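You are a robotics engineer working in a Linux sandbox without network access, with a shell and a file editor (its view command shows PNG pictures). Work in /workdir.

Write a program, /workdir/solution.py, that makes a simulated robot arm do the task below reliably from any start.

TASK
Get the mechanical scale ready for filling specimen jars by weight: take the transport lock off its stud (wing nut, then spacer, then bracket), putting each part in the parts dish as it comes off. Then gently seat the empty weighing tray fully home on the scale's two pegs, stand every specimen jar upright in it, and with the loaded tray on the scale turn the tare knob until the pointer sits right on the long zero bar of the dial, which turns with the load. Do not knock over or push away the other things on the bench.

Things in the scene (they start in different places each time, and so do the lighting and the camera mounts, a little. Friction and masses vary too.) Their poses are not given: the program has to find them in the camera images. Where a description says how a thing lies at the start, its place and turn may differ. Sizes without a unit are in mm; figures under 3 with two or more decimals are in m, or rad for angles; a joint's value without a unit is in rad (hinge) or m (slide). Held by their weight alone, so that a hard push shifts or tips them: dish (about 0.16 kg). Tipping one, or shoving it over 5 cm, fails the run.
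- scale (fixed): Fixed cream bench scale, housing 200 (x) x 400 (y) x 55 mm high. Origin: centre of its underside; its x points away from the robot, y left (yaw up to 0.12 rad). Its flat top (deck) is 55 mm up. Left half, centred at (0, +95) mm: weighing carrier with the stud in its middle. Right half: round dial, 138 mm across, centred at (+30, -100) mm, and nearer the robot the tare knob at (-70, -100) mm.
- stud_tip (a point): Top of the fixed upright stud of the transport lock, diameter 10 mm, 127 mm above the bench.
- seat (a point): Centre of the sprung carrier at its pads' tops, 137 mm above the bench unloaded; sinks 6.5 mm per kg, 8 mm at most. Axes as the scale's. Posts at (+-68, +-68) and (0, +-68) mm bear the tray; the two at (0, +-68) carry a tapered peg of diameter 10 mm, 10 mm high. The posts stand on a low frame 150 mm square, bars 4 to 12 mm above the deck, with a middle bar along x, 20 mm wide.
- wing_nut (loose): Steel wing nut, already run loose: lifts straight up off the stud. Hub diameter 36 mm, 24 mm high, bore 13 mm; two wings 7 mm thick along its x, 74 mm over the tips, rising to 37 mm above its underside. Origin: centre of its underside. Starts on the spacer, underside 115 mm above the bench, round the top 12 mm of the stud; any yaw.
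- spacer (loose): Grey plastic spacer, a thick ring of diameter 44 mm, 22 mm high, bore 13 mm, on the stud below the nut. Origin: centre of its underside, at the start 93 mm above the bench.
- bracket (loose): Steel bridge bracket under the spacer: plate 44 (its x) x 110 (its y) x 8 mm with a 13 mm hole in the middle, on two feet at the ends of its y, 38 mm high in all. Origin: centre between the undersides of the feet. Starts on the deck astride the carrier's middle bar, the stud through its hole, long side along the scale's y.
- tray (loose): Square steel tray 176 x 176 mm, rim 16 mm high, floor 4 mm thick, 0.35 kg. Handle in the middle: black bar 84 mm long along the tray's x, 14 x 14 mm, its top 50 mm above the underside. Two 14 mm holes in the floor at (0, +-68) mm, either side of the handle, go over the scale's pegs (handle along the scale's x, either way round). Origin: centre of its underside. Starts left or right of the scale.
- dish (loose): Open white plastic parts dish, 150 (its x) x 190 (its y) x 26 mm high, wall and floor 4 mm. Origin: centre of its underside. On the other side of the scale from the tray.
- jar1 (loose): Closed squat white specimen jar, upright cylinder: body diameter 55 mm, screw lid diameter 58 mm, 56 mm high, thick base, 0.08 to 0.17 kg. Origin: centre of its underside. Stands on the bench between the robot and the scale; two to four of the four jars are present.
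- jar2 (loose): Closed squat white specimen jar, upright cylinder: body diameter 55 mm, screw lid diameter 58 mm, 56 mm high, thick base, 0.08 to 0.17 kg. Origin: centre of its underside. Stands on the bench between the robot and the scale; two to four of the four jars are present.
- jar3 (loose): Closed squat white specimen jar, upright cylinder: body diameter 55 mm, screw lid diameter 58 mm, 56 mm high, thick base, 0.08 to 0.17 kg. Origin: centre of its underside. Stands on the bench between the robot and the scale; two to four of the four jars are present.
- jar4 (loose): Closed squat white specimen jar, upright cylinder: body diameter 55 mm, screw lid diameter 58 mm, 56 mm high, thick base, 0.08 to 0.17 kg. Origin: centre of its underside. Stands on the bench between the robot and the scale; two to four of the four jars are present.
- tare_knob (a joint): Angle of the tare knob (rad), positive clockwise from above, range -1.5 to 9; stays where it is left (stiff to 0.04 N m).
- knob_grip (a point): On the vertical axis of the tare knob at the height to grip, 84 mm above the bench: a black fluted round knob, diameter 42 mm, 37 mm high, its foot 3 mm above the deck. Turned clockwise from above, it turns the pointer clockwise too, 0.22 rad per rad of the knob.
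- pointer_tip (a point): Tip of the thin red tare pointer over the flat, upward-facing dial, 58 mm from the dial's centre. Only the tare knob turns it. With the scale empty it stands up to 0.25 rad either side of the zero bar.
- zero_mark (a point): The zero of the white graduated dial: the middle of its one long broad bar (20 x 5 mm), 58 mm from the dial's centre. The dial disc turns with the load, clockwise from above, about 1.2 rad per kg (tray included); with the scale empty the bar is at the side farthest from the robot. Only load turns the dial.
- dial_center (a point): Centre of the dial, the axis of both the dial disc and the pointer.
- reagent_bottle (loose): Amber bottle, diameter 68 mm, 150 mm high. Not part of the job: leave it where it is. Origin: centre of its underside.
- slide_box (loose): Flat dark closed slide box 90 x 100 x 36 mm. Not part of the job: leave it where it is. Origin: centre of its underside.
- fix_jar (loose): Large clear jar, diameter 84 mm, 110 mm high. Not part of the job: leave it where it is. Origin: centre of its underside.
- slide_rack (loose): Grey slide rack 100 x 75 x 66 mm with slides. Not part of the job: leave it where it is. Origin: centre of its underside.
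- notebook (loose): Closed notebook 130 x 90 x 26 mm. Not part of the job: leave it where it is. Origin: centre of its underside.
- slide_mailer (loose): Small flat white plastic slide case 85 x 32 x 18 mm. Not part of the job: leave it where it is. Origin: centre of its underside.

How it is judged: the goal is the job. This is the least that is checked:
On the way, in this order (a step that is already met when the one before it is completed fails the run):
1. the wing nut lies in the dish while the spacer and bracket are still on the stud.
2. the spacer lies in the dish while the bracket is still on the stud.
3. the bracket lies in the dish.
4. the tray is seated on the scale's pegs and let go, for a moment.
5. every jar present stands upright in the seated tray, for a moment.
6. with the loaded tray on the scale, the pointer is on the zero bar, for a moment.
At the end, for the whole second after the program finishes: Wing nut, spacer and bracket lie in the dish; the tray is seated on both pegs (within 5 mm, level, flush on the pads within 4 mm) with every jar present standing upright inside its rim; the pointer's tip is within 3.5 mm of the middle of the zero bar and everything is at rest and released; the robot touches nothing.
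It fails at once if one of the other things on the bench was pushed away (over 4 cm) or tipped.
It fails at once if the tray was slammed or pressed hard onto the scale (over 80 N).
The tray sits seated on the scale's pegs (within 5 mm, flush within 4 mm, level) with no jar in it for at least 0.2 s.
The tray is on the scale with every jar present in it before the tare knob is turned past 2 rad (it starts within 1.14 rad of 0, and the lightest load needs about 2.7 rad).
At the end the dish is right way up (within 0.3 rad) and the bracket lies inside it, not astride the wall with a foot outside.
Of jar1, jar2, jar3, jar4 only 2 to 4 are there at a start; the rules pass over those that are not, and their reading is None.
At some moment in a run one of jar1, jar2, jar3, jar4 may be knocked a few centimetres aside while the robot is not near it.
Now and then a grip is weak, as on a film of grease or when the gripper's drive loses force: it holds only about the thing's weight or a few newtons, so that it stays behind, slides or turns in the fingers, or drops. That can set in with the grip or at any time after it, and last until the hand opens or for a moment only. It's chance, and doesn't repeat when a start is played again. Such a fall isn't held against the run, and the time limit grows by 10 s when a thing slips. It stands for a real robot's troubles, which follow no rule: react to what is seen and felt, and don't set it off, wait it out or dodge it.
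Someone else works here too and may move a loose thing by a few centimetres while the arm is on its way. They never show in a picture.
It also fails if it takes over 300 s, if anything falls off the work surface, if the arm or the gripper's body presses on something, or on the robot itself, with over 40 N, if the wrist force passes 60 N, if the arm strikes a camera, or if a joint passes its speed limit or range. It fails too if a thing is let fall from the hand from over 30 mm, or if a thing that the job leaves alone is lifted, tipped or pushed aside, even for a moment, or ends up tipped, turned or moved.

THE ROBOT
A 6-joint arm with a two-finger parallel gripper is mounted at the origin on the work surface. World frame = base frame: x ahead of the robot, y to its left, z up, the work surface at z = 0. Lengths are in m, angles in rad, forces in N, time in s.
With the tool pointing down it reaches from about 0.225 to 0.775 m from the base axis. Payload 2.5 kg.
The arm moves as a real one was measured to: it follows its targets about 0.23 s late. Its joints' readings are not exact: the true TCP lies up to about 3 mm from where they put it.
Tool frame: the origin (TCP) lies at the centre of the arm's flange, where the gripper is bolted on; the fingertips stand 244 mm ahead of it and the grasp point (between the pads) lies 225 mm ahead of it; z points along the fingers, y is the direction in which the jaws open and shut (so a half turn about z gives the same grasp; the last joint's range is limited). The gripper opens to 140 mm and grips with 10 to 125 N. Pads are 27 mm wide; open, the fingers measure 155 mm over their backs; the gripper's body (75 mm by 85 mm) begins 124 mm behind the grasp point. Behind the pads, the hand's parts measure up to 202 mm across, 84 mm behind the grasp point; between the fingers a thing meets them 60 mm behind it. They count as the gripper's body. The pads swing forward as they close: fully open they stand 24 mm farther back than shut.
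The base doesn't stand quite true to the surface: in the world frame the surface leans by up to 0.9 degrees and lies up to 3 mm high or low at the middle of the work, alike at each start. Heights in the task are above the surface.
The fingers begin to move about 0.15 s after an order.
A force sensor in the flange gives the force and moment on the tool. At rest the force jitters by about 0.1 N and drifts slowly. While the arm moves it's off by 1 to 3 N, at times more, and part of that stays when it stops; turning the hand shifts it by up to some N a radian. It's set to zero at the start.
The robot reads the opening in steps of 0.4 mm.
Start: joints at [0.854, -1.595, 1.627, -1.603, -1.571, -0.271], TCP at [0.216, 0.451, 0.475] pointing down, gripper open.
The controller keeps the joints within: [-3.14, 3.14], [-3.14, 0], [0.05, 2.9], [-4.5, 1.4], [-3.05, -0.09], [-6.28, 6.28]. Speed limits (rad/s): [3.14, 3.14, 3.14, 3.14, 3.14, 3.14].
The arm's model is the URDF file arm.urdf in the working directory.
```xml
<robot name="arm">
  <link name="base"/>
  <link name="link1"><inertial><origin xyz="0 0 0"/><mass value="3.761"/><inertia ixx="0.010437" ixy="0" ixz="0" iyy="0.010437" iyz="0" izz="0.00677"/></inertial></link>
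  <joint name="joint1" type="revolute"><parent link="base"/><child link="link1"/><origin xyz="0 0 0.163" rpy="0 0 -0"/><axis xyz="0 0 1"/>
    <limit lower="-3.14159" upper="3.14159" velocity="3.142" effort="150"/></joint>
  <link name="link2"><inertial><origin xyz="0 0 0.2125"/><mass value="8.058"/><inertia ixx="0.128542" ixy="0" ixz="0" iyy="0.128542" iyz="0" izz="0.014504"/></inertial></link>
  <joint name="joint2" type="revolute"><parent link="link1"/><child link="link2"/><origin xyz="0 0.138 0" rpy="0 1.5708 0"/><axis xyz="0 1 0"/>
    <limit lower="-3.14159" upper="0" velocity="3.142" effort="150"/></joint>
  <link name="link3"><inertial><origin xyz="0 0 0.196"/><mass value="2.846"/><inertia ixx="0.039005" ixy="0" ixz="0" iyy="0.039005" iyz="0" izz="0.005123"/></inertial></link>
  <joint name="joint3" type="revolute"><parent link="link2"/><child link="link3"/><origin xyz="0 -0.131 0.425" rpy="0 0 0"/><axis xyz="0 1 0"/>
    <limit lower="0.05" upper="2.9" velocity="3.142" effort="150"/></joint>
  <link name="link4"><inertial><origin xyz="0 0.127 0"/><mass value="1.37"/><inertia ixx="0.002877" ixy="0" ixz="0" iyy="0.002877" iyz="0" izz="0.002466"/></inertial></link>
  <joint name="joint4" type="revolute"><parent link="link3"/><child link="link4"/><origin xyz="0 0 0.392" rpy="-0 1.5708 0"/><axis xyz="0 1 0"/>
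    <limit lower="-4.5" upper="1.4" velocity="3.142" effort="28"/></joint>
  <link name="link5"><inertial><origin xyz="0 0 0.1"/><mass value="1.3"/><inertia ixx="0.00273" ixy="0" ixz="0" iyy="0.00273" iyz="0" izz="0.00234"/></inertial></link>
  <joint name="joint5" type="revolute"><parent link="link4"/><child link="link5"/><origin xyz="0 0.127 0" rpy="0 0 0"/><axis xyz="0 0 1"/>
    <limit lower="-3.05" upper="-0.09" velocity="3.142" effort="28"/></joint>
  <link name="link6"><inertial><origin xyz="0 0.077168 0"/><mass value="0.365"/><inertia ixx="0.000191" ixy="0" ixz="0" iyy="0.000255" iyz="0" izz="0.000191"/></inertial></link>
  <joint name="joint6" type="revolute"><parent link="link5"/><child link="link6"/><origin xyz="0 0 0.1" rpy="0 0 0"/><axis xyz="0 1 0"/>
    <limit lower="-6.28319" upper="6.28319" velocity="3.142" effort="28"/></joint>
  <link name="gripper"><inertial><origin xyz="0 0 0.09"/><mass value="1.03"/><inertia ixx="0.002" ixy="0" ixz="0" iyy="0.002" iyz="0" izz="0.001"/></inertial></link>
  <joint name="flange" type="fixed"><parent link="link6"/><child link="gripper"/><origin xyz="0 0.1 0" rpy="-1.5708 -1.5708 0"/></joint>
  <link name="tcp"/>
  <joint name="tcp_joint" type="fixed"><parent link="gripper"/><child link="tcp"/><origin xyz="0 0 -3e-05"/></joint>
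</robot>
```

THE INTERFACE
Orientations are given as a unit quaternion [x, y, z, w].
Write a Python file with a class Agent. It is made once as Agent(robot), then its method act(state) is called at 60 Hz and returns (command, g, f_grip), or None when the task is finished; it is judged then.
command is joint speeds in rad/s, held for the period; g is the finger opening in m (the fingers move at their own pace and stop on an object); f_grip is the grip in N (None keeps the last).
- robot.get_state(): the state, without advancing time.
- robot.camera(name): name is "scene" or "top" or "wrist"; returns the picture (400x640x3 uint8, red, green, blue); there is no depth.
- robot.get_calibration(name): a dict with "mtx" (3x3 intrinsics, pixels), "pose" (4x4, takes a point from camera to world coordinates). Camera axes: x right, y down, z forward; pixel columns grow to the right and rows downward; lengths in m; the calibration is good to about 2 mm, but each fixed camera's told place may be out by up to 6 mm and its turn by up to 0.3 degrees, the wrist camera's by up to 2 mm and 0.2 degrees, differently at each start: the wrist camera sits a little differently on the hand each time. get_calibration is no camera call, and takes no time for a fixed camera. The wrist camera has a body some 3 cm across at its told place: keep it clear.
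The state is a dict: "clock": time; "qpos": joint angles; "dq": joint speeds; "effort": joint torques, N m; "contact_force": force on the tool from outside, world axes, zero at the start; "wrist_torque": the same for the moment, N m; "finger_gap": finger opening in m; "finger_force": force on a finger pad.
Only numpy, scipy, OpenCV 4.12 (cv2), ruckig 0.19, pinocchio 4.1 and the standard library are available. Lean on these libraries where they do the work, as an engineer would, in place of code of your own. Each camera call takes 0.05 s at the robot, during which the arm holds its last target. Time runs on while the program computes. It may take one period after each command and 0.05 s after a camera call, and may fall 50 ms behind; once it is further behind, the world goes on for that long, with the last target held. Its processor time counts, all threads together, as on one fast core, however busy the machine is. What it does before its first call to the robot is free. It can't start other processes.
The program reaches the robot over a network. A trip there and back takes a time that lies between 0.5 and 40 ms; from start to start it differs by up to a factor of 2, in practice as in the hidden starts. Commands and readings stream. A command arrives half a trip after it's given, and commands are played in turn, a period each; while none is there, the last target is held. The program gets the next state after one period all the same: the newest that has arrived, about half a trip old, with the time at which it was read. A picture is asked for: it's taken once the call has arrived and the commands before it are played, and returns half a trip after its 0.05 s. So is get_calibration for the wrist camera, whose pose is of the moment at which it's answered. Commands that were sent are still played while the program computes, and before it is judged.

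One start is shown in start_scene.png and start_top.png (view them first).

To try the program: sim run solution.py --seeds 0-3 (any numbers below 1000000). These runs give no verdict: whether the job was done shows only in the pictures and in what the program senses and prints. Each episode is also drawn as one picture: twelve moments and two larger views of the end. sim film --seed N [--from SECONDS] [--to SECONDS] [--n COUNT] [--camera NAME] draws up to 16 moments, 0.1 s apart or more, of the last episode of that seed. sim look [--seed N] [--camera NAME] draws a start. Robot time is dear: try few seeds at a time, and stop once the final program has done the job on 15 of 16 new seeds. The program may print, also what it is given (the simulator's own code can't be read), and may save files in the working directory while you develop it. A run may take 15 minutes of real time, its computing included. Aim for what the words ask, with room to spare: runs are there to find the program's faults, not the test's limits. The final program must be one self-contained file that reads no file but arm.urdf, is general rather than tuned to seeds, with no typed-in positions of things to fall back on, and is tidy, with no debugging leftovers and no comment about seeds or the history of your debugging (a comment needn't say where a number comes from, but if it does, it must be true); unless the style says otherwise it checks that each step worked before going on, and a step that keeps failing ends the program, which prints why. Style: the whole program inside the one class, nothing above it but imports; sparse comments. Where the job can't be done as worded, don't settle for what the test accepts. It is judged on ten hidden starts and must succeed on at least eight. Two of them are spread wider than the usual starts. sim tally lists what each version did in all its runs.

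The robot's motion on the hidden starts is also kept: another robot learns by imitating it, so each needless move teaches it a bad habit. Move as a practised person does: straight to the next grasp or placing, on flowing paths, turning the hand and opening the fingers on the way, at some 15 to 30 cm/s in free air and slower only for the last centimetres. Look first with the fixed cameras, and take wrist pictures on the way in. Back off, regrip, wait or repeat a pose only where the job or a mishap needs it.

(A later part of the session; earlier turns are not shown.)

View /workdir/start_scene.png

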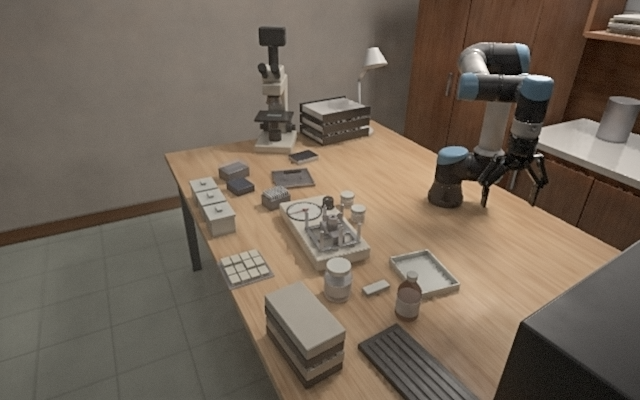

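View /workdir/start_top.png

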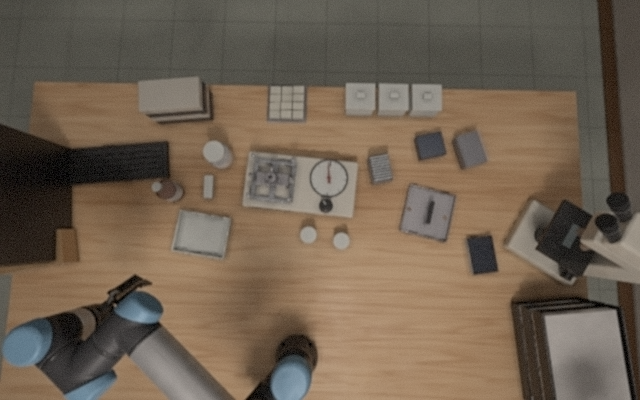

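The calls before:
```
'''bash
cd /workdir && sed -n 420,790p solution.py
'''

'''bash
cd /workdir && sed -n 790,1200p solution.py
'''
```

```text
        while True:
            self.opening = self.next_opening
            self.head_for(target)
            left = self.apart(target, self.pose) + 0.06 * np.abs(target[3:] - self.pose[3:]).max()
            floor = max(self.headroom(target) + 0.008, target[2], over)
            self.goal[2] = floor if left < 0.02 + 1.2 * (cruise - floor) else max(cruise, floor)
            if self.load or self.fingers_set():
                if looks == 0 and left < 0.004:
                    return (yield from self.lower(target[2], creep, feel))
                if looks == 2 and left < 0.12:
                    look()
                    looks, target = 1, aim()
                elif looks == 1 and left < 0.005 and self.pose[2] < floor + 0.04:
                    found, before = look(), target
                    target = aim()
                    if found and self.apart(target, before) < 0.01:
                        looks = 0
                    elif (misses := misses + 1) > 2:
                        raise self.Mishap("the wrist camera does not find what it is after")
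                    elif not found:
                        yield from self.wait(0.15)
            yield

    def fingers_set(self):
        stalled = len(self.gaps) == self.gaps.maxlen and np.ptp(self.gaps, axis=0).max() < 0.001
        return stalled or abs(self.state["finger_gap"] - self.opening) < 0.004

    def overview(self):
        """Draw back to where the top camera sees the whole bench."""
        yield from self.reach(lambda: np.r_[self.home[:3], np.clip(self.goal[3], -3.3, 3.3), 0.0, 0.0])
        yield from self.wait(0.15)
        view = self.picture("top")
        self.see_dish(view)
        self.jars = self.find_jars(view, *self.WORK_AREA, 0.0)
        return view

    def head_for(self, target):
        way = np.abs(target[:2] - self.pose[:2])
        if self.apart(target, self.goal) > 0.02:
            self.vmax[:2] = self.SPEED * np.maximum(way / max(np.linalg.norm(way), 1e-6), 0.3)
        self.goal[[0, 1, 3, 4, 5]] = target[[0, 1, 3, 4, 5]]

    def lower(self, z, creep, feel):
        """Descend to z, stopping on contact; empty fingers may only meet something within feel of z."""
        if self.load and self.load.unsure:
            feel = 0.016
        free = np.median(self.forces, axis=0)[2]
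        lag, gain, slowest = (6, 3.2, 0.025) if self.load or feel else (3, 4.0, 0.06)
        while lag:
            # The goal leads by the braking distance of the wanted speed.
            speed = np.clip(gain * (self.pose[2] - z - creep - feel), slowest, 0.07 if feel else self.CLIMB)
            self.goal[2] = max(z, min(self.goal[2], self.pose[2] - speed ** 1.5 / 3 - speed * self.DT))
            if self.state["contact_force"][2] - free > 8.0:
                self.pose[2] = self.goal[2] = self.hand()[2] - 0.04 * self.vel[2]
                self.vel[2] = self.acc[2] = 0.0
                if not self.load and self.pose[2] > z + feel:
                    pads = np.outer([-1, 1], [0, self.opening / 2 + 0.004, 0])
                    self.clutter = np.vstack([self.clutter, self.placed(self.pose, pads)])
                    raise self.Mishap("the fingers met something on the way down")
                return (yield from self.wait(0.1))
            if self.load and self.load.radius == self.TRAY_R:
                self.give_way()
            lag -= self.pose[2] - z < 0.0005
            yield

    def give_way(self):
        """Yield to a sideways push on the fingers, which the moment shows with less drift than the force."""
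        push = np.cross([0, 0, 1], self.state["wrist_torque"])[:2] / self.TIP
        self.goal[:2] += 1.5e-4 * self.DT * (push - np.clip(push, -2, 2))

    def rise(self, z, speed):
        self.goal[2], self.vmax[2] = z + 0.02, speed
        while self.pose[2] < z:
            yield

    def arrive(self):
        while np.abs(self.goal - self.pose).max() > 1e-4:
            yield
        yield from self.wait(0.2)

    def wait(self, seconds):
        for _ in range(round(seconds / self.DT)):
            yield

    def close(self, force, look=None):
        """Shut the fingers and return their gap; look() has a steady view before they start to move."""
        self.opening, self.grip = 0.0, force
        yield from self.wait(0.1)
        if look:
            look()
        yield from self.wait(0.2)
        for _ in range(90):
            if np.ptp(np.array(self.gaps)[-5:, 0]) < 0.0005:
                break
            yield
        return self.state["finger_gap"]

    def hold(self, gripped, hang, radius):
        gap = self.state["finger_gap"]
        if not gripped:
            yield from self.release(0.02)
            raise self.Mishap(f"the fingers closed to {gap * 1000:.0f} mm")
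        self.load = SimpleNamespace(width=gap, hang=hang, radius=radius, unsure=False)

    def release(self, by):
        gap = self.state["finger_gap"]
        self.load, self.opening = None, min(gap + by, 0.14)
        for _ in range(60):
            if self.state["finger_gap"] > gap + 0.004:
                break
            yield

    def advance(self):
        amax, jmax = np.array([0.9, 0.9, 1.0, 5.0, 2.0, 2.0]), np.array([7.0, 7.0, 9.0, 35.0, 14.0, 14.0])
        for axes, planner, given, step in self.planners:
            given.current_position, given.target_position = self.pose[axes], self.goal[axes]
            given.current_velocity, given.current_acceleration = self.vel[axes], self.acc[axes]
            given.max_velocity, given.max_acceleration, given.max_jerk = self.vmax[axes], amax[axes], jmax[axes]
            given.synchronization = ruckig.Synchronization.Phase
            try:
                planner.update(given, step)
            except ruckig.RuckigError:
                given.synchronization = ruckig.Synchronization.No
                planner.update(given, step)
            self.pose[axes], self.vel[axes] = step.new_position, step.new_velocity
            self.acc[axes] = step.new_acceleration

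    # Room to move

    def obstacles(self, without=None):
        """Points (x, y, top) on everything that stands on the bench."""
        carrier = self.at(self.scale, self.STUD, 0.0, self.scale[3])
        posts = [self.circle((x, y), 0.007, 0.147, 6)[0] for x in (-0.068, 0, 0.068) for y in (-0.068, 0.068)]
        lock = [self.circle((0, 0), 0.005, self.STUD_TOP, 4)[0], self.rectangle(0.044, 0.11, 0.093, 12, 1.0)[0],
                self.circle((0, 0), 0.022, 0.115, 16)[0], self.circle((0, 0), 0.037, 0.152, 16)[0]]
        groups = [(self.scale, self.rectangle(0.2, 0.4, self.DECK, 40, 1.0)[0]),
                  (self.scale, self.circle(self.KNOB, 0.021, 0.095, 16)[0]),
                  (self.scale, np.array([(*self.DIAL, 0.066)])),
                  (carrier, np.vstack(posts + lock[:1 + len(self.on_stud)])),
                  (self.dish, self.rectangle(0.146, 0.186, 0.026, 24, 1.0)[0])]
        groups += [(self.dish, self.circle(part.spot, part.width / 2, part.height + 0.004)[0]) for part in self.stowed]
        if not (self.load and self.load.radius == self.TRAY_R):
            groups += [(self.tray, self.rectangle(0.176, 0.176, 0.016, 20, 1.0)[0]),
                       (self.tray, self.rectangle(0.084, 0.014, 0.05, 10, 1.0)[0])]
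            groups += [(self.tray, self.circle(spot, self.JAR_R, 0.06)[0]) for spot in self.filled]
        groups += [(jar, self.circle((0, 0), self.JAR_R, self.JAR_H)[0]) for jar in self.jars if jar is not without]
        return np.vstack([self.clutter] + [self.placed(pose, points) for pose, points in groups])

    def headroom(self, target, slope=0.0):
        """Fingertip height needed now to go straight to target, climbing at slope."""
        points = self.obstacles()
        hang, radius = (self.load.hang + 0.008, self.load.radius) if self.load else (0.0, 0.0)
        radius = max(radius, self.state["finger_gap"] / 2 + 0.012) + 0.012
        way, offsets = target[:2] - self.pose[:2], points[:, :2] - self.pose[:2]
        along = np.clip(offsets @ way / max(way @ way, 1e-9), 0, 1)
        aside = np.maximum(np.linalg.norm(offsets - along[:, None] * way, axis=1) - radius, 0)
        ahead = np.maximum(np.linalg.norm(offsets, axis=1) - radius, 0)
        tops = points[:, 2] - np.maximum(2.0 * aside, slope * ahead)
        return tops[aside < 0.03].max(initial=0.03) + hang + 0.008

    def roomy_grasp(self, point, near_yaw, spares, without=None, shape=None):
        """Yaw and opening that keep the hand clear round a jar, or another shape, with the least turning."""
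        offsets = self.obstacles(without) - point[:3]
        offsets = offsets[np.linalg.norm(offsets[:, :2], axis=1) < 0.15]
        yaws = np.clip(near_yaw, -4.7, 4.7) + np.linspace(-np.pi, np.pi, 73)
        yaws = yaws[np.abs(yaws) < 4.8]
        along, across = np.c_[np.cos(yaws), np.sin(yaws)], np.c_[-np.sin(yaws), np.cos(yaws)]
        x, y = along @ offsets[:, :2].T, across @ offsets[:, :2].T
        widths = np.full(len(yaws), 2 * self.JAR_R)
        if shape is not None:
            widths = 2 * np.percentile(np.abs(across @ (shape[:, :2] - point[:2]).T), 98, axis=1)
        options = []
        for spare in spares:
            room, half = np.full(len(yaws), 0.014), (widths[:, None] + spare) / 2
            # Pads, links, body and camera: centre, half sizes, height above the fingertips.
            for cx, cy, hx, hy, z in ((0, 0, 0.014, half + 0.009, 0.0), (0, 0, 0.020, half + 0.040, 0.060),
                                      (0, 0, 0.038, 0.070, 0.140), (0.081, 0.019, 0.02, 0.02, 0.200)):
                gaps = np.maximum(np.abs(x - cx) - hx, np.abs(y - cy) - hy)
                room = np.minimum(room, gaps[:, offsets[:, 2] > z - 0.006].min(axis=1, initial=1.0))
            merit = room - 0.003 * np.abs(yaws - near_yaw) + 0.2 * spare - 0.3 * widths
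            best = merit.argmax()
            options.append((merit[best], yaws[best], min(widths[best] + spare, 0.135)))
        return max(options)[1:]

    # Geometry

    def flange(self, q):
        pin.framesForwardKinematics(self.model, self.data, np.asarray(q))
        return self.bench.actInv(self.data.oMf[self.tcp]).homogeneous

    def hand(self):
        flange = self.flange(self.state["qpos"])
        return flange[:3, 3] + self.TIP * flange[:3, 2]

    def joints(self, pose):
        turn = self.turn(pose) * [1, -1, -1]
        wanted = self.bench * pin.SE3(turn, pose[:3] - self.TIP * turn[:, 2])
        q = self.q.copy()
        for _ in range(3):
            jacobian = pin.computeFrameJacobian(self.model, self.data, q, self.tcp)
            pin.framesForwardKinematics(self.model, self.data, q)
            q += np.linalg.solve(jacobian, pin.log6(self.data.oMf[self.tcp].actInv(wanted)).vector)
        return q

    def nearest_turn(self, yaw, near=None, period=np.pi):
        near = np.clip(self.pose[3], -3.3, 3.3) if near is None else near
        return yaw + period * np.round((near - yaw) / period)

    def at(self, pose, spot, z, yaw):
        return np.r_[self.placed(pose, np.array([*spot, z])), yaw, 0.0, 0.0]

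    @staticmethod
    def turn(pose):
        return pin.rpy.rpyToMatrix(pose[5], pose[4], pose[3])

    def placed(self, pose, points):
        return points @ self.turn(pose).T + pose[:3]

    def local(self, pose, points):
        return (points - pose[:3]) @ self.turn(pose)

    def within(self, pose, points, half_x, half_y):
        return (np.abs(self.local(pose, points)[..., :2]) < [half_x, half_y]).all(axis=-1)

    @staticmethod
    def apart(a, b):
        return np.hypot(a[0] - b[0], a[1] - b[1])

    @staticmethod
    def circle(centre, radius, z, count=32):
        """Points and their anticlockwise tangents."""
        angles = np.arange(count) * 2 * np.pi / count
        cos, sin = np.cos(angles), np.sin(angles)
        return (np.column_stack([centre[0] + radius * cos, centre[1] + radius * sin, np.full(count, z)]),
                np.column_stack([-sin, cos, np.zeros(count)]))

    @staticmethod
    def rectangle(size_x, size_y, z, count=16, span=0.9):
        """Points and their anticlockwise tangents."""
        normals = np.repeat([[1.0, 0, 0], [0, 1, 0], [-1, 0, 0], [0, -1, 0]], count, axis=0)
        tangents = np.roll(normals, -count, axis=0)
        points = normals + tangents * np.tile(np.linspace(-span, span, count), 4)[:, None]
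        return points * [size_x / 2, size_y / 2, 0] + [0, 0, z], tangents

    # Finding things

    def survey(self):
        view = self.first_view = self.picture("top")
        score, self.scale = self.find_box(view, (0.2, 0.4, self.DECK), *self.WORK_AREA, np.arange(-0.3, 0.31, 0.05))
        if score < 0.5 or not self.see_scale(view):
            raise self.GiveUp("the scale is not in sight")
        sides = [(0.5, self.scale[1] + side * 0.4) for side in (1, -1)]
        trays = [self.find_box(view, (0.176, 0.176, 0.012), side, (0.3, 0.27), np.arange(0, 1.57, 0.087))
                 for side in sides]
        dishes = [self.find_box(view, (0.15, 0.19, 0.02), side, (0.3, 0.27), np.arange(-1.57, 1.57, 0.087))
                  for side in sides[::-1]]
        (_, self.tray), (_, self.dish) = max(zip(trays, dishes), key=lambda pair: pair[0][0] + pair[1][0])
        if not (self.see_tray(view) and self.see_dish(view)):
            raise self.GiveUp("the tray and the dish are not both in sight")
        self.jars = self.find_jars(view, *self.WORK_AREA, 0.0)[:4]
        self.jar_count = len(self.jars)
        if not self.jars:
            raise self.GiveUp("no jar is in sight")
        self.first_dish, self.first_tray = self.dish.copy(), self.tray.copy()
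        self.map_clutter(view)

    def map_clutter(self, view):
        """Other things count as tall as the slide rack, but for the bottle and the large jar."""
        middle, span = (0.55, 0.0), (0.35, 0.7)
        grid = self.grid(middle, span, 0.03, 0.008)
        points = grid[(self.sample(view, view.thing, grid) > 0.5)]
        points = points[~self.on_known(points, 0.016) & (np.linalg.norm(points[:, :2] - self.home[:2], axis=1) > 0.08)]
        points = points[cdist(points[:, :2], np.array(self.jars)[:, :2]).min(axis=1) > 0.046]
        points[:, 2] = 0.066
        tall = []
        for cap, radius, top in ((0.016, 0.037, 0.15), (0.041, 0.044, 0.11)):
            grid = self.grid(middle, span, top, 0.003)
            score = self.roundness(view, grid, cap) * self.paleness(view, grid, cap)
            free = (score > 0.2) & ~self.on_known(grid, 0.02)
            if free.any():
                tall.append(self.circle(grid[free][score[free].argmax()], radius, top)[0])
        self.clutter = np.vstack([points] + tall)

    def on_known(self, points, margin):
        boxes = ((self.scale, 0.1, 0.2), (self.dish, 0.075, 0.095), (self.tray, 0.088, 0.088))
        return np.any([self.within(pose, points, x + margin, y + margin) for pose, x, y in boxes], axis=0)

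    def shift_top_view(self, shift):
        """Bring the top camera, and all it has found, into line with the wrist camera."""
        self.top_pose[:2, 3] += shift
        for thing in (self.tray, self.dish, self.first_tray, self.first_dish, self.clutter, *self.jars):
            thing[..., :2] += shift

    def support(self, point):
        """Height of whatever a thing at this place would rest on."""
        carrier = self.at(self.scale, self.STUD, 0.0, self.scale[3])
        tops = ((self.tray, 0.088, 0.088, 0.004), (self.dish, 0.075, 0.095, 0.004),
                (carrier, 0.075, 0.075, self.DECK + 0.012), (self.scale, 0.1, 0.2, self.DECK + 0.003))
        return max([0.0] + [pose[2] + top for pose, x, y, top in tops if self.within(pose, point, x, y)])

    def find_stray(self, view, height, area):
        """Points on a patch of about this area that has newly appeared within reach, or None."""
        best, merit = None, 0.0
        movable = ((self.dish, self.first_dish, 0.08, 0.1), (self.tray, self.first_tray, 0.094, 0.094))
        for level in {0.0, self.DECK, round(self.tray[2], 2)}:
            grid = self.grid(self.last_held, (0.45, 0.45), level + 0.6 * height, 0.003)
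            origin = grid.copy()
            for pose, first, *half in movable:
                carried = self.within(pose, grid, *half)
                origin[carried] = self.placed(first, self.local(pose, grid[carried]))
            views = ((self.first_view, origin), (view, grid))
            was_thing, is_thing = (self.sample(each, each.thing, points) > 0 for each, points in views)
            before, now = (np.log(self.sample(each, each.light, points) + 10) for each, points in views)
            change = np.clip(128 + 100 * (now - before), 0, 255).astype(np.uint8)
            new = is_thing & (~was_thing | (cv2.absdiff(change, cv2.medianBlur(change, 51)) > 12))
            new &= self.sample(view, self.accounted_for(view), grid) < 0.5
            new = cv2.morphologyEx(new.astype(np.uint8), cv2.MORPH_CLOSE, np.ones((3, 3)))
            count, labels = cv2.connectedComponents(cv2.morphologyEx(new, cv2.MORPH_OPEN, np.ones((3, 3))))
            for blob in (grid[labels == label] for label in range(1, count)):
                middle = blob.mean(axis=0)
                likeness = np.exp(-abs(np.log(len(blob) * 0.003 ** 2 / area)))
                score = likeness ** 2 / (0.2 + self.apart(middle, self.last_held))
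                if (likeness > 0.3 and score > merit and abs(self.support(middle) - level) < 0.02
                        and 0.18 < np.linalg.norm(middle[:2]) < 0.77):
                    best, merit = blob, score
        return best

    def accounted_for(self, view):
        """Mask of the places where a change since the first picture is no surprise."""
        solids = [(self.scale, self.STUD, 0.025, 0.093, 0.14), (self.home, (0, 0), 0.11, 0.0, 0.3)]
        solids += [(self.dish, part.spot, part.radius, 0.0, part.height) for part in self.stowed]
        solids += [(self.scale, np.add(self.STUD, (0, y)), 0.026, 0.07, 0.093)
                   for y in (-0.035, 0.035) if len(self.stowed) == 2]
        solids += [(jar, (0, 0), 0.033, 0.0, self.JAR_H) for jar in self.jars]
        solids += [(self.tray, spot, 0.033, 0.0, 0.06) for spot in self.filled]
        mask = np.zeros_like(view.seen)
        for pose, centre, radius, *heights in solids:
            rims = np.vstack([self.circle(centre, radius, z)[0] for z in heights])
            self.paint(view, mask, self.placed(pose, rims), 1)
        return mask

    def see_scale(self, view, trust=1.0):
        edge, along = self.rectangle(0.1992, 0.4, 0.051, 36, 0.94)
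        uncovered = edge[:, 1] < (1.0 if self.on_stud else -0.02)  # the tray hides the left half
        outlines = [(edge[uncovered], along[uncovered], view.warmth, 1, "far"),
                    (*self.circle(self.DIAL, 0.0638, self.DIAL_FACE), view.light, -1, "flat"),
                    (*self.circle(self.DIAL, 0.0688, self.DIAL_FACE + 0.001), view.light, 1, "far"),
                    (*self.circle(self.KNOB, 0.0202, 0.0925, 24), view.light, 1, "far")]
        if self.LOCK[0] in self.on_stud:
            outlines.append((*self.circle(self.STUD, 0.0065, 0.1385, 12), view.light, 1, "flat"))
        pose = self.fit(view, self.scale, outlines, (10, 4, 2.5) if trust == 1 else (5, 2.5), need=24)
        if pose is None or (trust < 1 and self.apart(pose, self.scale) > 0.006):
            return False
        self.scale = self.scale + trust * (pose - self.scale)
        if self.on_stud:
            self.deck_tint = self.median_tint(view, self.placed(pose, self.rectangle(0.175, 0.375, self.DECK)[0]))
        return True

    def see_box(self, view, guess, size, span=0.08, slack=(0.03, 0.03, 0.001, 0.2), more=()):
        yaws = guess[3] + np.linspace(-0.75, 0.75, 19)
        _, found = self.find_box(view, (*size[:2], guess[2] + 0.7 * size[2]), guess, (span, span), yaws)
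        guess = np.r_[found[:2], guess[2], found[3], guess[4:]]
        return self.fit(view, guess, [(*self.rectangle(*size), view.warmth, 1, "solid"), *more], slack=slack, need=20)

    def see_dish(self, view):
        pose = self.see_box(view, self.dish * [1, 1, 0, 1, 1, 1], (0.15, 0.19, 0.026))
        if pose is not None:
            self.dish = pose
        return pose is not None

    def against_deck(self, view, tray):
```

```text
    def against_deck(self, view, tray):
        """The same view with only the tray's steel counting as a thing, the cream deck as background."""
        floor = self.placed(tray, self.rectangle(0.1, 0.1, 0.004)[0])
        contrast = max(self.deck_tint - self.median_tint(view, floor), 0.08)
        steel = np.clip(3 * (self.deck_tint - view.tint) / contrast - 1.5, -1, 1)
        steel = cv2.morphologyEx(steel, cv2.MORPH_CLOSE, np.ones((9, 9)))
        return SimpleNamespace(**{**vars(view), "thing": steel * view.seen, "warmth": -10 * steel})

    def median_tint(self, view, points):
        tints = self.sample(view, view.tint, points)[self.sample(view, view.seen, points) > 0.99]
        return float(np.median(tints)) if len(tints) else 0.0

    def tray_walls(self, view):
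        return [(*self.rectangle(0.168, 0.168, 0.016), view.light, 1, "far"),
                (*self.rectangle(0.168, 0.168, 0.004), view.light, -1, "far")]

    def tray_is_home(self, seat, felt_home):
        """Sight decides; touch does where the picture shows no clear outline."""
        view = self.against_deck(self.picture("wrist"), seat)
        self.read_dial(view)
        outlines = [(*self.rectangle(0.176, 0.176, 0.016), view.warmth, 1, "solid"), *self.tray_walls(view)]
        pose = self.fit(view, seat, outlines, (5, 3, 2), slack=(0.01, 0.01, 0.005, 0.05), need=25)
        if pose is None:
            self.tray = seat.copy()
            return felt_home
        self.tray = np.r_[pose[:2], seat[2:]]
        return max(self.apart(pose, seat), pose[2] - seat[2]) < (0.006 if felt_home else 0.004)

    def see_tray(self, view, span=0.08, askew=False):
        if self.tray[2] > 0.03:
            view = self.against_deck(view, self.tray)
        size, pose, walls = (0.176, 0.176, 0.016), None, self.tray_walls(view) if askew else ()
        if askew:
            pose = self.see_box(view, self.tray, size, span, (0.03, 0.03, 0.01, 0.2, 0.05, 0.05), walls)
        if pose is None or np.abs(pose[4:]).max() < 0.08:
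            pose = self.see_box(view, self.tray * [1, 1, 1, 1, 0, 0], size, span, more=walls)
        if pose is None:
            return False

        def likeness(option):
            # The bench shows through the holes and the handle is dark.
            holes = np.vstack([self.circle((0, y), 0.003, 0.002, 8)[0] for y in (-0.068, 0.068)])
            handle = self.placed(option, self.rectangle(0.076, 0.006, 0.05)[0])
            return (self.sample(view, view.tint, self.placed(option, holes)).mean()
                    - np.log(self.sample(view, view.light, handle) + 10).mean())

        options = [pose, np.r_[pose[:3], pose[3] + np.pi / 2, -pose[5], pose[4]]]
        in_view = self.sample(view, view.seen, self.placed(pose, self.circle((0, 0), 0.068, 0.002, 4)[0])).all()
        self.tray = max(options, key=likeness) if in_view else pose
        return True

    def see_jars(self, view, index):
        """Update the jars round the one sought; True if that one is seen."""
        sought = self.jars[index]
        found = self.find_jars(view, sought, (0.13, 0.13), sought[2] if sought[2] > 0.02 else 0.0)
        if not found:
            return False
        apart = cdist(np.array(self.jars)[:, :3], np.array(found)[:, :3])
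        pairs = {i: j for i, j in zip(*linear_sum_assignment(np.sqrt(np.minimum(apart, 0.11)))) if apart[i, j] < 0.1}
        for i, j in pairs.items():
            self.jars[i] = found[j]
        return index in pairs

    def jar_stands(self, spot):
        view = self.picture("wrist")
        place = self.at(self.tray, spot, 0.003 - 0.0008 * len(self.filled), 0.0)
        jar = self.fit_lid(view, place, (14, 5, 3))
        return jar is not None and self.apart(jar, place) < 0.012

    def jars_in_tray(self, view):
        return self.find_jars(view, self.tray, (0.07, 0.07), self.tray[2] + 0.002)

    def see_loaded(self, view):
        """Follow jars that have been knocked aside within the tray."""
        for jar in self.jars_in_tray(view):
            spot = tuple(self.local(self.tray, jar[:3])[:2])
            moves = [self.apart(spot, taken) for taken in self.filled]
            if 0.005 < min(moves) < 0.06:
                self.filled[np.argmin(moves)] = spot

    def recount_jars(self, view):
        """Sort the jars on the scale into those well placed in the tray and those still to be moved."""
        self.jars += self.find_jars(view, self.scale, (0.12, 0.21), self.DECK)
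        in_tray, self.filled = self.jars_in_tray(view), []
        for jar in in_tray:
            spot = tuple(self.local(self.tray, jar[:3])[:2])
            if abs(spot[0]) > 0.015 or len(in_tray) >= self.jar_count:
                self.filled.append(spot)
            else:
                self.jars.append(jar)

    def find_jars(self, view, centre, span, level):
        """Jars standing upright at about this level, the clearest first."""
        grid = self.grid(centre, np.add(span, 0.035), level + self.JAR_H, 0.0025)
        score = self.roundness(view, grid, self.JAR_R) * (self.paleness(view, grid, self.JAR_R) > 0.8)
        peaks = (score > 0.5) & (score == cv2.dilate(score, np.ones((21, 21))))
        jars = []
        for roundness, point in sorted(zip(score[peaks], grid[peaks]), key=lambda peak: -peak[0]):
            # A jar on its side looks nearly round too, but is not evenly lit.
            lid = self.sample(view, view.blue, self.grid(point, (0.016, 0.016), point[2], 0.003))
            if (roundness - 2 * min(lid.std() / lid.mean(), 0.1) > 0.56 and abs(self.support(point) - level) < 0.02
                    and not self.within(self.dish, point, 0.06, 0.08)):
                jars.append(self.fit_lid(view, np.r_[point[:2], level, 0, 0, 0], (3,)))
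        return [jar for jar in jars if jar is not None]

    def lying_jar(self, view, guess):
        """Pose of a jar on its side: at its middle, with x towards the ribbed lid."""
        middle = guess[:3]
        if middle[2] < self.DECK:
            for _ in range(4):
                grid = self.grid(middle, (0.044, 0.044), middle[2], 0.002)
                on_jar = (self.sample(view, view.thing, grid) > 0) & (np.linalg.norm(grid - middle, axis=2) < 0.043)
                middle = grid[on_jar].mean(axis=0) if on_jar.any() else middle
        along, around = np.meshgrid(np.linspace(-0.025, 0.025, 51), np.linspace(-0.75, 0.75, 45), indexing="ij")
        wall = np.dstack([along, 0.028 * np.sin(around), 0.028 * np.cos(around)])

        def ribbing(pose):
            image = np.log(self.sample(view, view.light, self.placed(pose, wall)) + 10)
            bands = np.array([image[:10].mean(axis=0), image[20:30].mean(axis=0), image[-10:].mean(axis=0)])
            base, label, lid = np.minimum(np.abs(bands - cv2.blur(bands, (9, 1)))[:, 4:-4], 0.04).mean(axis=1)
            return lid - label - base

        return max((np.r_[middle + [x, y, 0], yaw, 0, 0] for yaw in np.arange(-np.pi, np.pi, 0.06)
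                    for x in (-0.002, 0.002) for y in (-0.002, 0.002)), key=ribbing)

    def fit_lid(self, view, guess, reaches):
        darker_outside = -1 if guess[2] < 0.002 else 0
        lid = (*self.circle((0, 0), 0.0287, self.JAR_H, 40), view.blue, darker_outside, "flat")
        return self.fit(view, guess, [lid], reaches, slack=(0.01, 0.01, 0.0007))

    def wing_yaw(self, view):
        """Yaw at which two rounded wings best explain the picture's edges and glints."""
        yaws = np.arange(0, np.pi, np.pi / 45)
        radii, ring = np.array([0.014, 0.0035, 0.015]), self.circle((0, 0), 1.0, 0.0)[0]
        log = np.log(view.light + 10)
        slope = np.dstack([cv2.Sobel(log, cv2.CV_32F, 1, 0), cv2.Sobel(log, cv2.CV_32F, 0, 1)]) / 8
        xx, yy, xy = (cv2.Sobel(log, cv2.CV_32F, *order, ksize=5) / 64 for order in ((2, 0), (0, 2), (1, 1)))
        glint = np.maximum(-(xx + yy) / 2 - cv2.magnitude((xx - yy) / 2, xy), 0) * view.seen
        crest = ring[2:15, [0, 2, 1]] * radii
        scores = []
        for yaw in yaws:
            nut = self.at(self.scale, self.STUD, self.LOCK[0].base, yaw)
            eye = self.local(nut, view.pose[:3, 3])
            score = 0.0
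            for centre in ([-0.023, 0, 0.022], [0.023, 0, 0.022]):
                across = np.linalg.svd(((eye - centre) / radii)[None])[2][1:]
                outline = centre + ring[:, :2] @ across * radii
                points = self.placed(nut, outline)
                pixels = self.project(view, points)
                step = np.roll(pixels, 1, axis=0) - np.roll(pixels, -1, axis=0)
                length = np.linalg.norm(step, axis=1)
                dx, dy = self.sample(view, slope, points).T
                edge = (np.abs(dx * step[:, 1] - dy * step[:, 0]) - np.abs(dx * step[:, 0] + dy * step[:, 1])) / length
                score += np.average(np.tanh(edge / 0.05) * self.sample(view, view.seen, points),
                                    weights=length * (np.abs(outline[:, 0]) > 0.019) + 1e-9)
                score += 0.6 * np.tanh(self.sample(view, glint, self.placed(nut, centre + crest)).max() / 0.025)
            scores.append(score)
        return yaws[np.argmax(scores + 0.5 * (np.roll(scores, 1) + np.roll(scores, -1)))]

    def read_dial(self, view):
        """Update the angles of pointer and zero bar, anticlockwise from the scale's x; True if both are known."""
        rim = [(*self.circle(self.DIAL, 0.0638, self.DIAL_FACE, 48), view.light, -1, "flat")]
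        scale = self.fit(view, self.scale, rim, reaches=(5, 3), slack=(0.01, 0.01, 0.003))
        if scale is None:
            return False
        angles = np.arange(-2.2, 0.8, 0.004)

        def fan(radii, z):
            x, y = np.outer(radii, np.cos(angles)), np.outer(radii, np.sin(angles))
            points = self.placed(scale, np.dstack([self.DIAL[0] + x, self.DIAL[1] + y, np.full_like(x, z)]))
            seen = self.sample(view, view.seen, points)
            colours = (self.sample(view, view.rgb, points) * seen[..., None]).sum(axis=0)
            return *(colours.T / np.maximum(seen.sum(axis=0), 1)), seen.mean(axis=0)

        def peak(profile, seen, least):
            near = np.abs(angles - angles[np.argmax(np.convolve(profile * seen, np.ones(21), "same"))]) < 0.09
            if not seen[near].all() or profile[near].mean() < least:
                return None
            return np.average(angles[near], weights=np.maximum(profile[near] - profile[near].max() / 2, 0))

        red, green, _, seen = fan(np.linspace(0.025, 0.054, 16), self.DIAL_FACE + 0.0038)
        pointer = peak((red - green) / (red + green + 1), seen > 0.4, 0.045)
        if pointer is not None:
            self.pointer = pointer
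        if len(self.filled) >= self.jar_count:
            red, _, _, seen = fan(np.linspace(0.046, 0.060, 10), self.DIAL_FACE)
            paper = cv2.morphologyEx(red[None], cv2.MORPH_CLOSE, np.ones((1, 61)))[0]
            bar = peak(1 - red / (paper + 1), seen > 0.99, 0.19)
            if bar is not None and (self.bar is None or abs(bar - self.pointer) > 0.08):
                self.bar = bar
        return pointer is not None and self.bar is not None

    def calibrate_wrist(self):
        """Correct the wrist camera's told place by where it sees the open fingers."""
        view = self.picture("wrist")
        view.pose, view.seen = self.mount, np.ones_like(view.seen)
        inner, half, tip = self.state["finger_gap"] / 2, 0.0128, 0.218
        edges = np.array([[(0.008, inner, tip), (-0.008, inner, tip)],
                          [(half, inner + 0.001, tip), (half, inner + 0.005, tip)]])
        outlines = [(np.linspace(a, b, 8), np.tile((b - a) / np.linalg.norm(b - a), (8, 1)), view.light, 0, "flat")
                    for a, b in np.vstack([edges, edges * [1, -1, 1]])]
        shift = self.fit(view, np.zeros(6), outlines, reaches=(5, 2), slack=(0.003, 0.003, 0.001))
        if shift is not None:
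            self.mount[:3, 3] -= shift[:3]

    # Pictures

    def picture(self, name):
        before = self.robot.get_state()
        rgb = cv2.GaussianBlur(self.robot.camera(name).astype(np.float32), (5, 5), 0.7)
        after = self.robot.get_state()
        red, green, blue = cv2.split(rgb)
        view = SimpleNamespace(rgb=rgb, light=green, blue=blue, mtx=self.calibration[name]["mtx"],
                               seen=np.ones_like(red))
        if name == "wrist":
            # The picture is taken as the call's 0.05 s begin.
            times = [min(before["clock"], after["clock"] - 0.05), after["clock"]]
            path = CubicHermiteSpline(times, [before["qpos"], after["qpos"]], [before["dq"], after["dq"]])
            flange = self.flange(path(max(times[0], after["clock"] - 0.058)))
            view.pose = flange @ self.mount
            view.yaw = self.nearest_turn(np.arctan2(flange[1, 0], flange[0, 0]), self.pose[3], 2 * np.pi)
            self.mask_hand(view, flange, before["finger_gap"])
        else:
            view.pose = self.top_pose
        # The wooden bench is far more saturated than the things on it, in light or shade.
        saturation = (red - blue) / (red + blue + 8)
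        lit = ((view.seen > 0) & (green > 50))[::4, ::4]
        coarse = saturation[::4, ::4][lit]
        wood = coarse > 0.65 * np.percentile(coarse, 90)
        view.tint, view.bench_blue = saturation / np.median(coarse[wood]), np.median(blue[::4, ::4][lit][wood])
        view.thing = np.clip((0.6 - view.tint) / 0.15, -1, 1) * view.seen
        view.warmth = np.maximum(red - 1.05 * blue, 0)
        return view

    def mask_hand(self, view, flange, gap):
        half = gap / 2
        tip = self.TIP - 0.1 + np.sqrt(0.01 - (half - 0.005) ** 2)
        # Each solid is the hull of slices (half x, least y, greatest y, z) in the tool's frame.
        finger = [[(0.015, half - 0.002, half + 0.010, tip), (0.015, half - 0.002, half + 0.012, tip - 0.07)],
                  [(0.013, half - 0.002, half + 0.030, tip - 0.066), (0.014, 0.004, 0.058, 0.085)]]
        solids = [[(x, side * y, z) for half_x, *ys, z in slices for x in (-half_x, half_x) for y in ys]
                  for slices in finger + [[(0.022, 0.0, 0.03, 0.085), (0.04, 0.0, 0.03, 0.04)]] for side in (-1, 1)]
        if self.load and 0 < self.load.radius < 0.1:
            solids.append([(x, y, z) for x in (-self.load.radius, self.load.radius) for y in (-half, half)
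                           for z in (self.TIP + self.load.hang, self.TIP - 0.035)])
        for solid in solids:
            self.paint(view, view.seen, np.array(solid) @ flange[:3, :3].T + flange[:3, 3], 0)

    def paint(self, view, mask, points, value):
        cv2.fillConvexPoly(mask, cv2.convexHull(self.project(view, points).round().astype(np.int32)), value)

    @staticmethod
    def project(view, points):
        rays = (points - view.pose[:3, 3]) @ (view.pose[:3, :3] @ view.mtx.T)
        return rays[..., :2] / np.maximum(rays[..., 2:], 0.01)

    def sample(self, view, image, points):
        pixels = self.project(view, points).astype(np.float32)
        if pixels.ndim == 2:
            return cv2.remap(image, pixels[None], None, cv2.INTER_LINEAR)[0]
        return cv2.remap(image, pixels, None, cv2.INTER_LINEAR)

    @staticmethod
    def grid(centre, span, z, step):
        x, y = np.meshgrid(*[centre[i] + np.arange(-span[i], span[i], step) for i in (0, 1)], indexing="ij")
        return np.dstack([x, y, np.full_like(x, z)])

    def find_box(self, view, size, centre, span, yaws):
        """Best (score, pose) of a rectangle with bench all round it."""
        step, band = 0.004, 0.012
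        half = int(np.hypot(*size[:2]) / 2 / step) + 5
        grid = self.grid(centre, np.add(span, half * step), size[2], step)
        things = self.sample(view, view.thing, grid)
        patch = self.grid((0, 0), (half * step,) * 2, 0, step)
        best = (-np.inf, None)
        for yaw in yaws:
            local = np.abs(patch @ pin.rpy.rpyToMatrix(0.0, 0.0, yaw))
            depth = np.minimum(size[0] / 2 - local[..., 0], size[1] / 2 - local[..., 1])
            template = np.where(np.abs(depth) < band, np.clip(depth / step, -1, 1), 0.15 * (depth > 0))
            scores = cv2.matchTemplate(things, (template / np.abs(template).sum()).astype(np.float32), cv2.TM_CCORR)
            _, score, _, (column, row) = cv2.minMaxLoc(scores)
            if score > best[0]:
                best = (score, np.r_[grid[row + half, column + half, :2], 0.0, yaw, 0.0, 0.0])
        return best

    def roundness(self, view, grid, radius):
        """For each grid point, how fully edges run along a circle about it (at most 1)."""
        step = grid[1, 0, 0] - grid[0, 0, 0]
        log = np.log(self.sample(view, view.blue, grid) + 10)
        dx, dy = cv2.Sobel(log, cv2.CV_32F, 0, 1) / 8, cv2.Sobel(log, cv2.CV_32F, 1, 0) / 8
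        seen = self.sample(view, view.seen, grid)
        weight = seen / (dx * dx + dy * dy + 0.025 ** 2)
        half = int(radius / step) + 2
        x, y = np.mgrid[-half:half + 1, -half:half + 1]
        ring, angle = np.maximum(1 - np.abs(np.hypot(x, y) - radius / step), 0), 2 * np.arctan2(y, x)
        aligned = (cv2.filter2D((dx * dx - dy * dy) * weight, -1, ring * np.cos(angle))
                   + cv2.filter2D(2 * dx * dy * weight, -1, ring * np.sin(angle)))
        return aligned / np.maximum(cv2.filter2D(seen, -1, ring), 0.8 * float(ring.sum()))

    def paleness(self, view, grid, radius):
        """For each grid point, how much of a disc's middle about it is pale and not bench."""
        pale = self.sample(view, view.thing, grid) * (self.sample(view, view.blue, grid) > 0.7 * view.bench_blue)
        window = (round(1.3 * radius / (grid[1, 0, 0] - grid[0, 0, 0])),) * 2
        return cv2.blur(pale, window) / np.maximum(cv2.blur(self.sample(view, view.seen, grid), window), 0.7)

    def fit(self, view, guess, outlines, reaches=(10, 4, 2.5), slack=(0.03, 0.03, 0.001, 0.2), need=12):
        """Refine a pose until its outlines lie on the picture's edges; None if too few do.

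        An outline is (points, tangents, image, sign of the outward step, kind). Where a side faces
        the camera, a "far" outline is left out and a "solid" one is taken at the thing's foot.
        slack is how far each coordinate is expected to stray from the guess.
        """
        pose, slack = guess.copy(), np.pad(slack, (0, 6 - len(slack)))
        basis = np.diag(slack)[slack > 0]
        change = np.zeros(len(basis))
        for reach in reaches:
            matches = [self.match_edges(view, pose, outline, reach) for outline in outlines]
            points, pixels, normals, found = (np.concatenate(column) for column in zip(*matches))
            if found.sum() < need:
                return None
            points, pixels, normals = points[found], pixels[found], normals[found]

            def misfit(change):
                offsets = self.project(view, self.placed(guess + change @ basis, points)) - pixels
                across = (offsets * normals).sum(axis=1)
                return np.concatenate([across / (1 + (across * 5 / reach) ** 2) ** 0.35, change])

            result = least_squares(misfit, change, method="lm", ftol=1e-4, max_nfev=100)
            change = result.x
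            pose = guess + change @ basis
        agreeing = normals[np.abs(result.fun[:len(points)]) < 0.7]
        pinned = np.linalg.eigvalsh(agreeing.T @ agreeing)[0] > need / 8
        return pose if pinned and len(agreeing) >= max(need, 0.45 * len(found)) else None

    def match_edges(self, view, pose, outline, reach):
        points, tangents, image, sign, kind = outline
        eye = self.local(pose, view.pose[:3, 3]) - points
        facing = eye[:, 0] * tangents[:, 1] > eye[:, 1] * tangents[:, 0]
        if kind == "solid":
            points = np.where(facing[:, None], points * [1, 1, 0], points)
        pixels = self.project(view, self.placed(pose, points))
        along = self.project(view, self.placed(pose, points + 0.001 * tangents)) - pixels
        normals = along[:, ::-1] * [-1, 1] / np.linalg.norm(along, axis=1, keepdims=True)
        steps = np.arange(-reach - 1, reach + 1.1, 0.5)
        lines = (pixels[:, None] + normals[:, None] * steps[:, None]).astype(np.float32)
        seen = cv2.remap(view.seen, lines, None, cv2.INTER_LINEAR).min(axis=1) > 0.99
        if kind == "far":
            seen &= ~facing
        profile = cv2.remap(image, lines, None, cv2.INTER_CUBIC, borderMode=cv2.BORDER_REPLICATE)
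        slope = profile[:, 2:] - profile[:, :-2]
        slope = slope * sign if sign else np.abs(slope)
        best = slope[:, 1:-1].argmax(axis=1) + 1
        a, b, c = (slope[np.arange(len(best)), best + i] for i in (-1, 0, 1))
        offsets = steps[best + 1] + 0.25 * (a - c) / np.minimum(a - 2 * b + c, -1e-3)
        found = (b > 2.5) & (b >= a) & (b >= c)
        return points[seen], (pixels + normals * offsets[:, None])[seen], normals[seen], found[seen]
```

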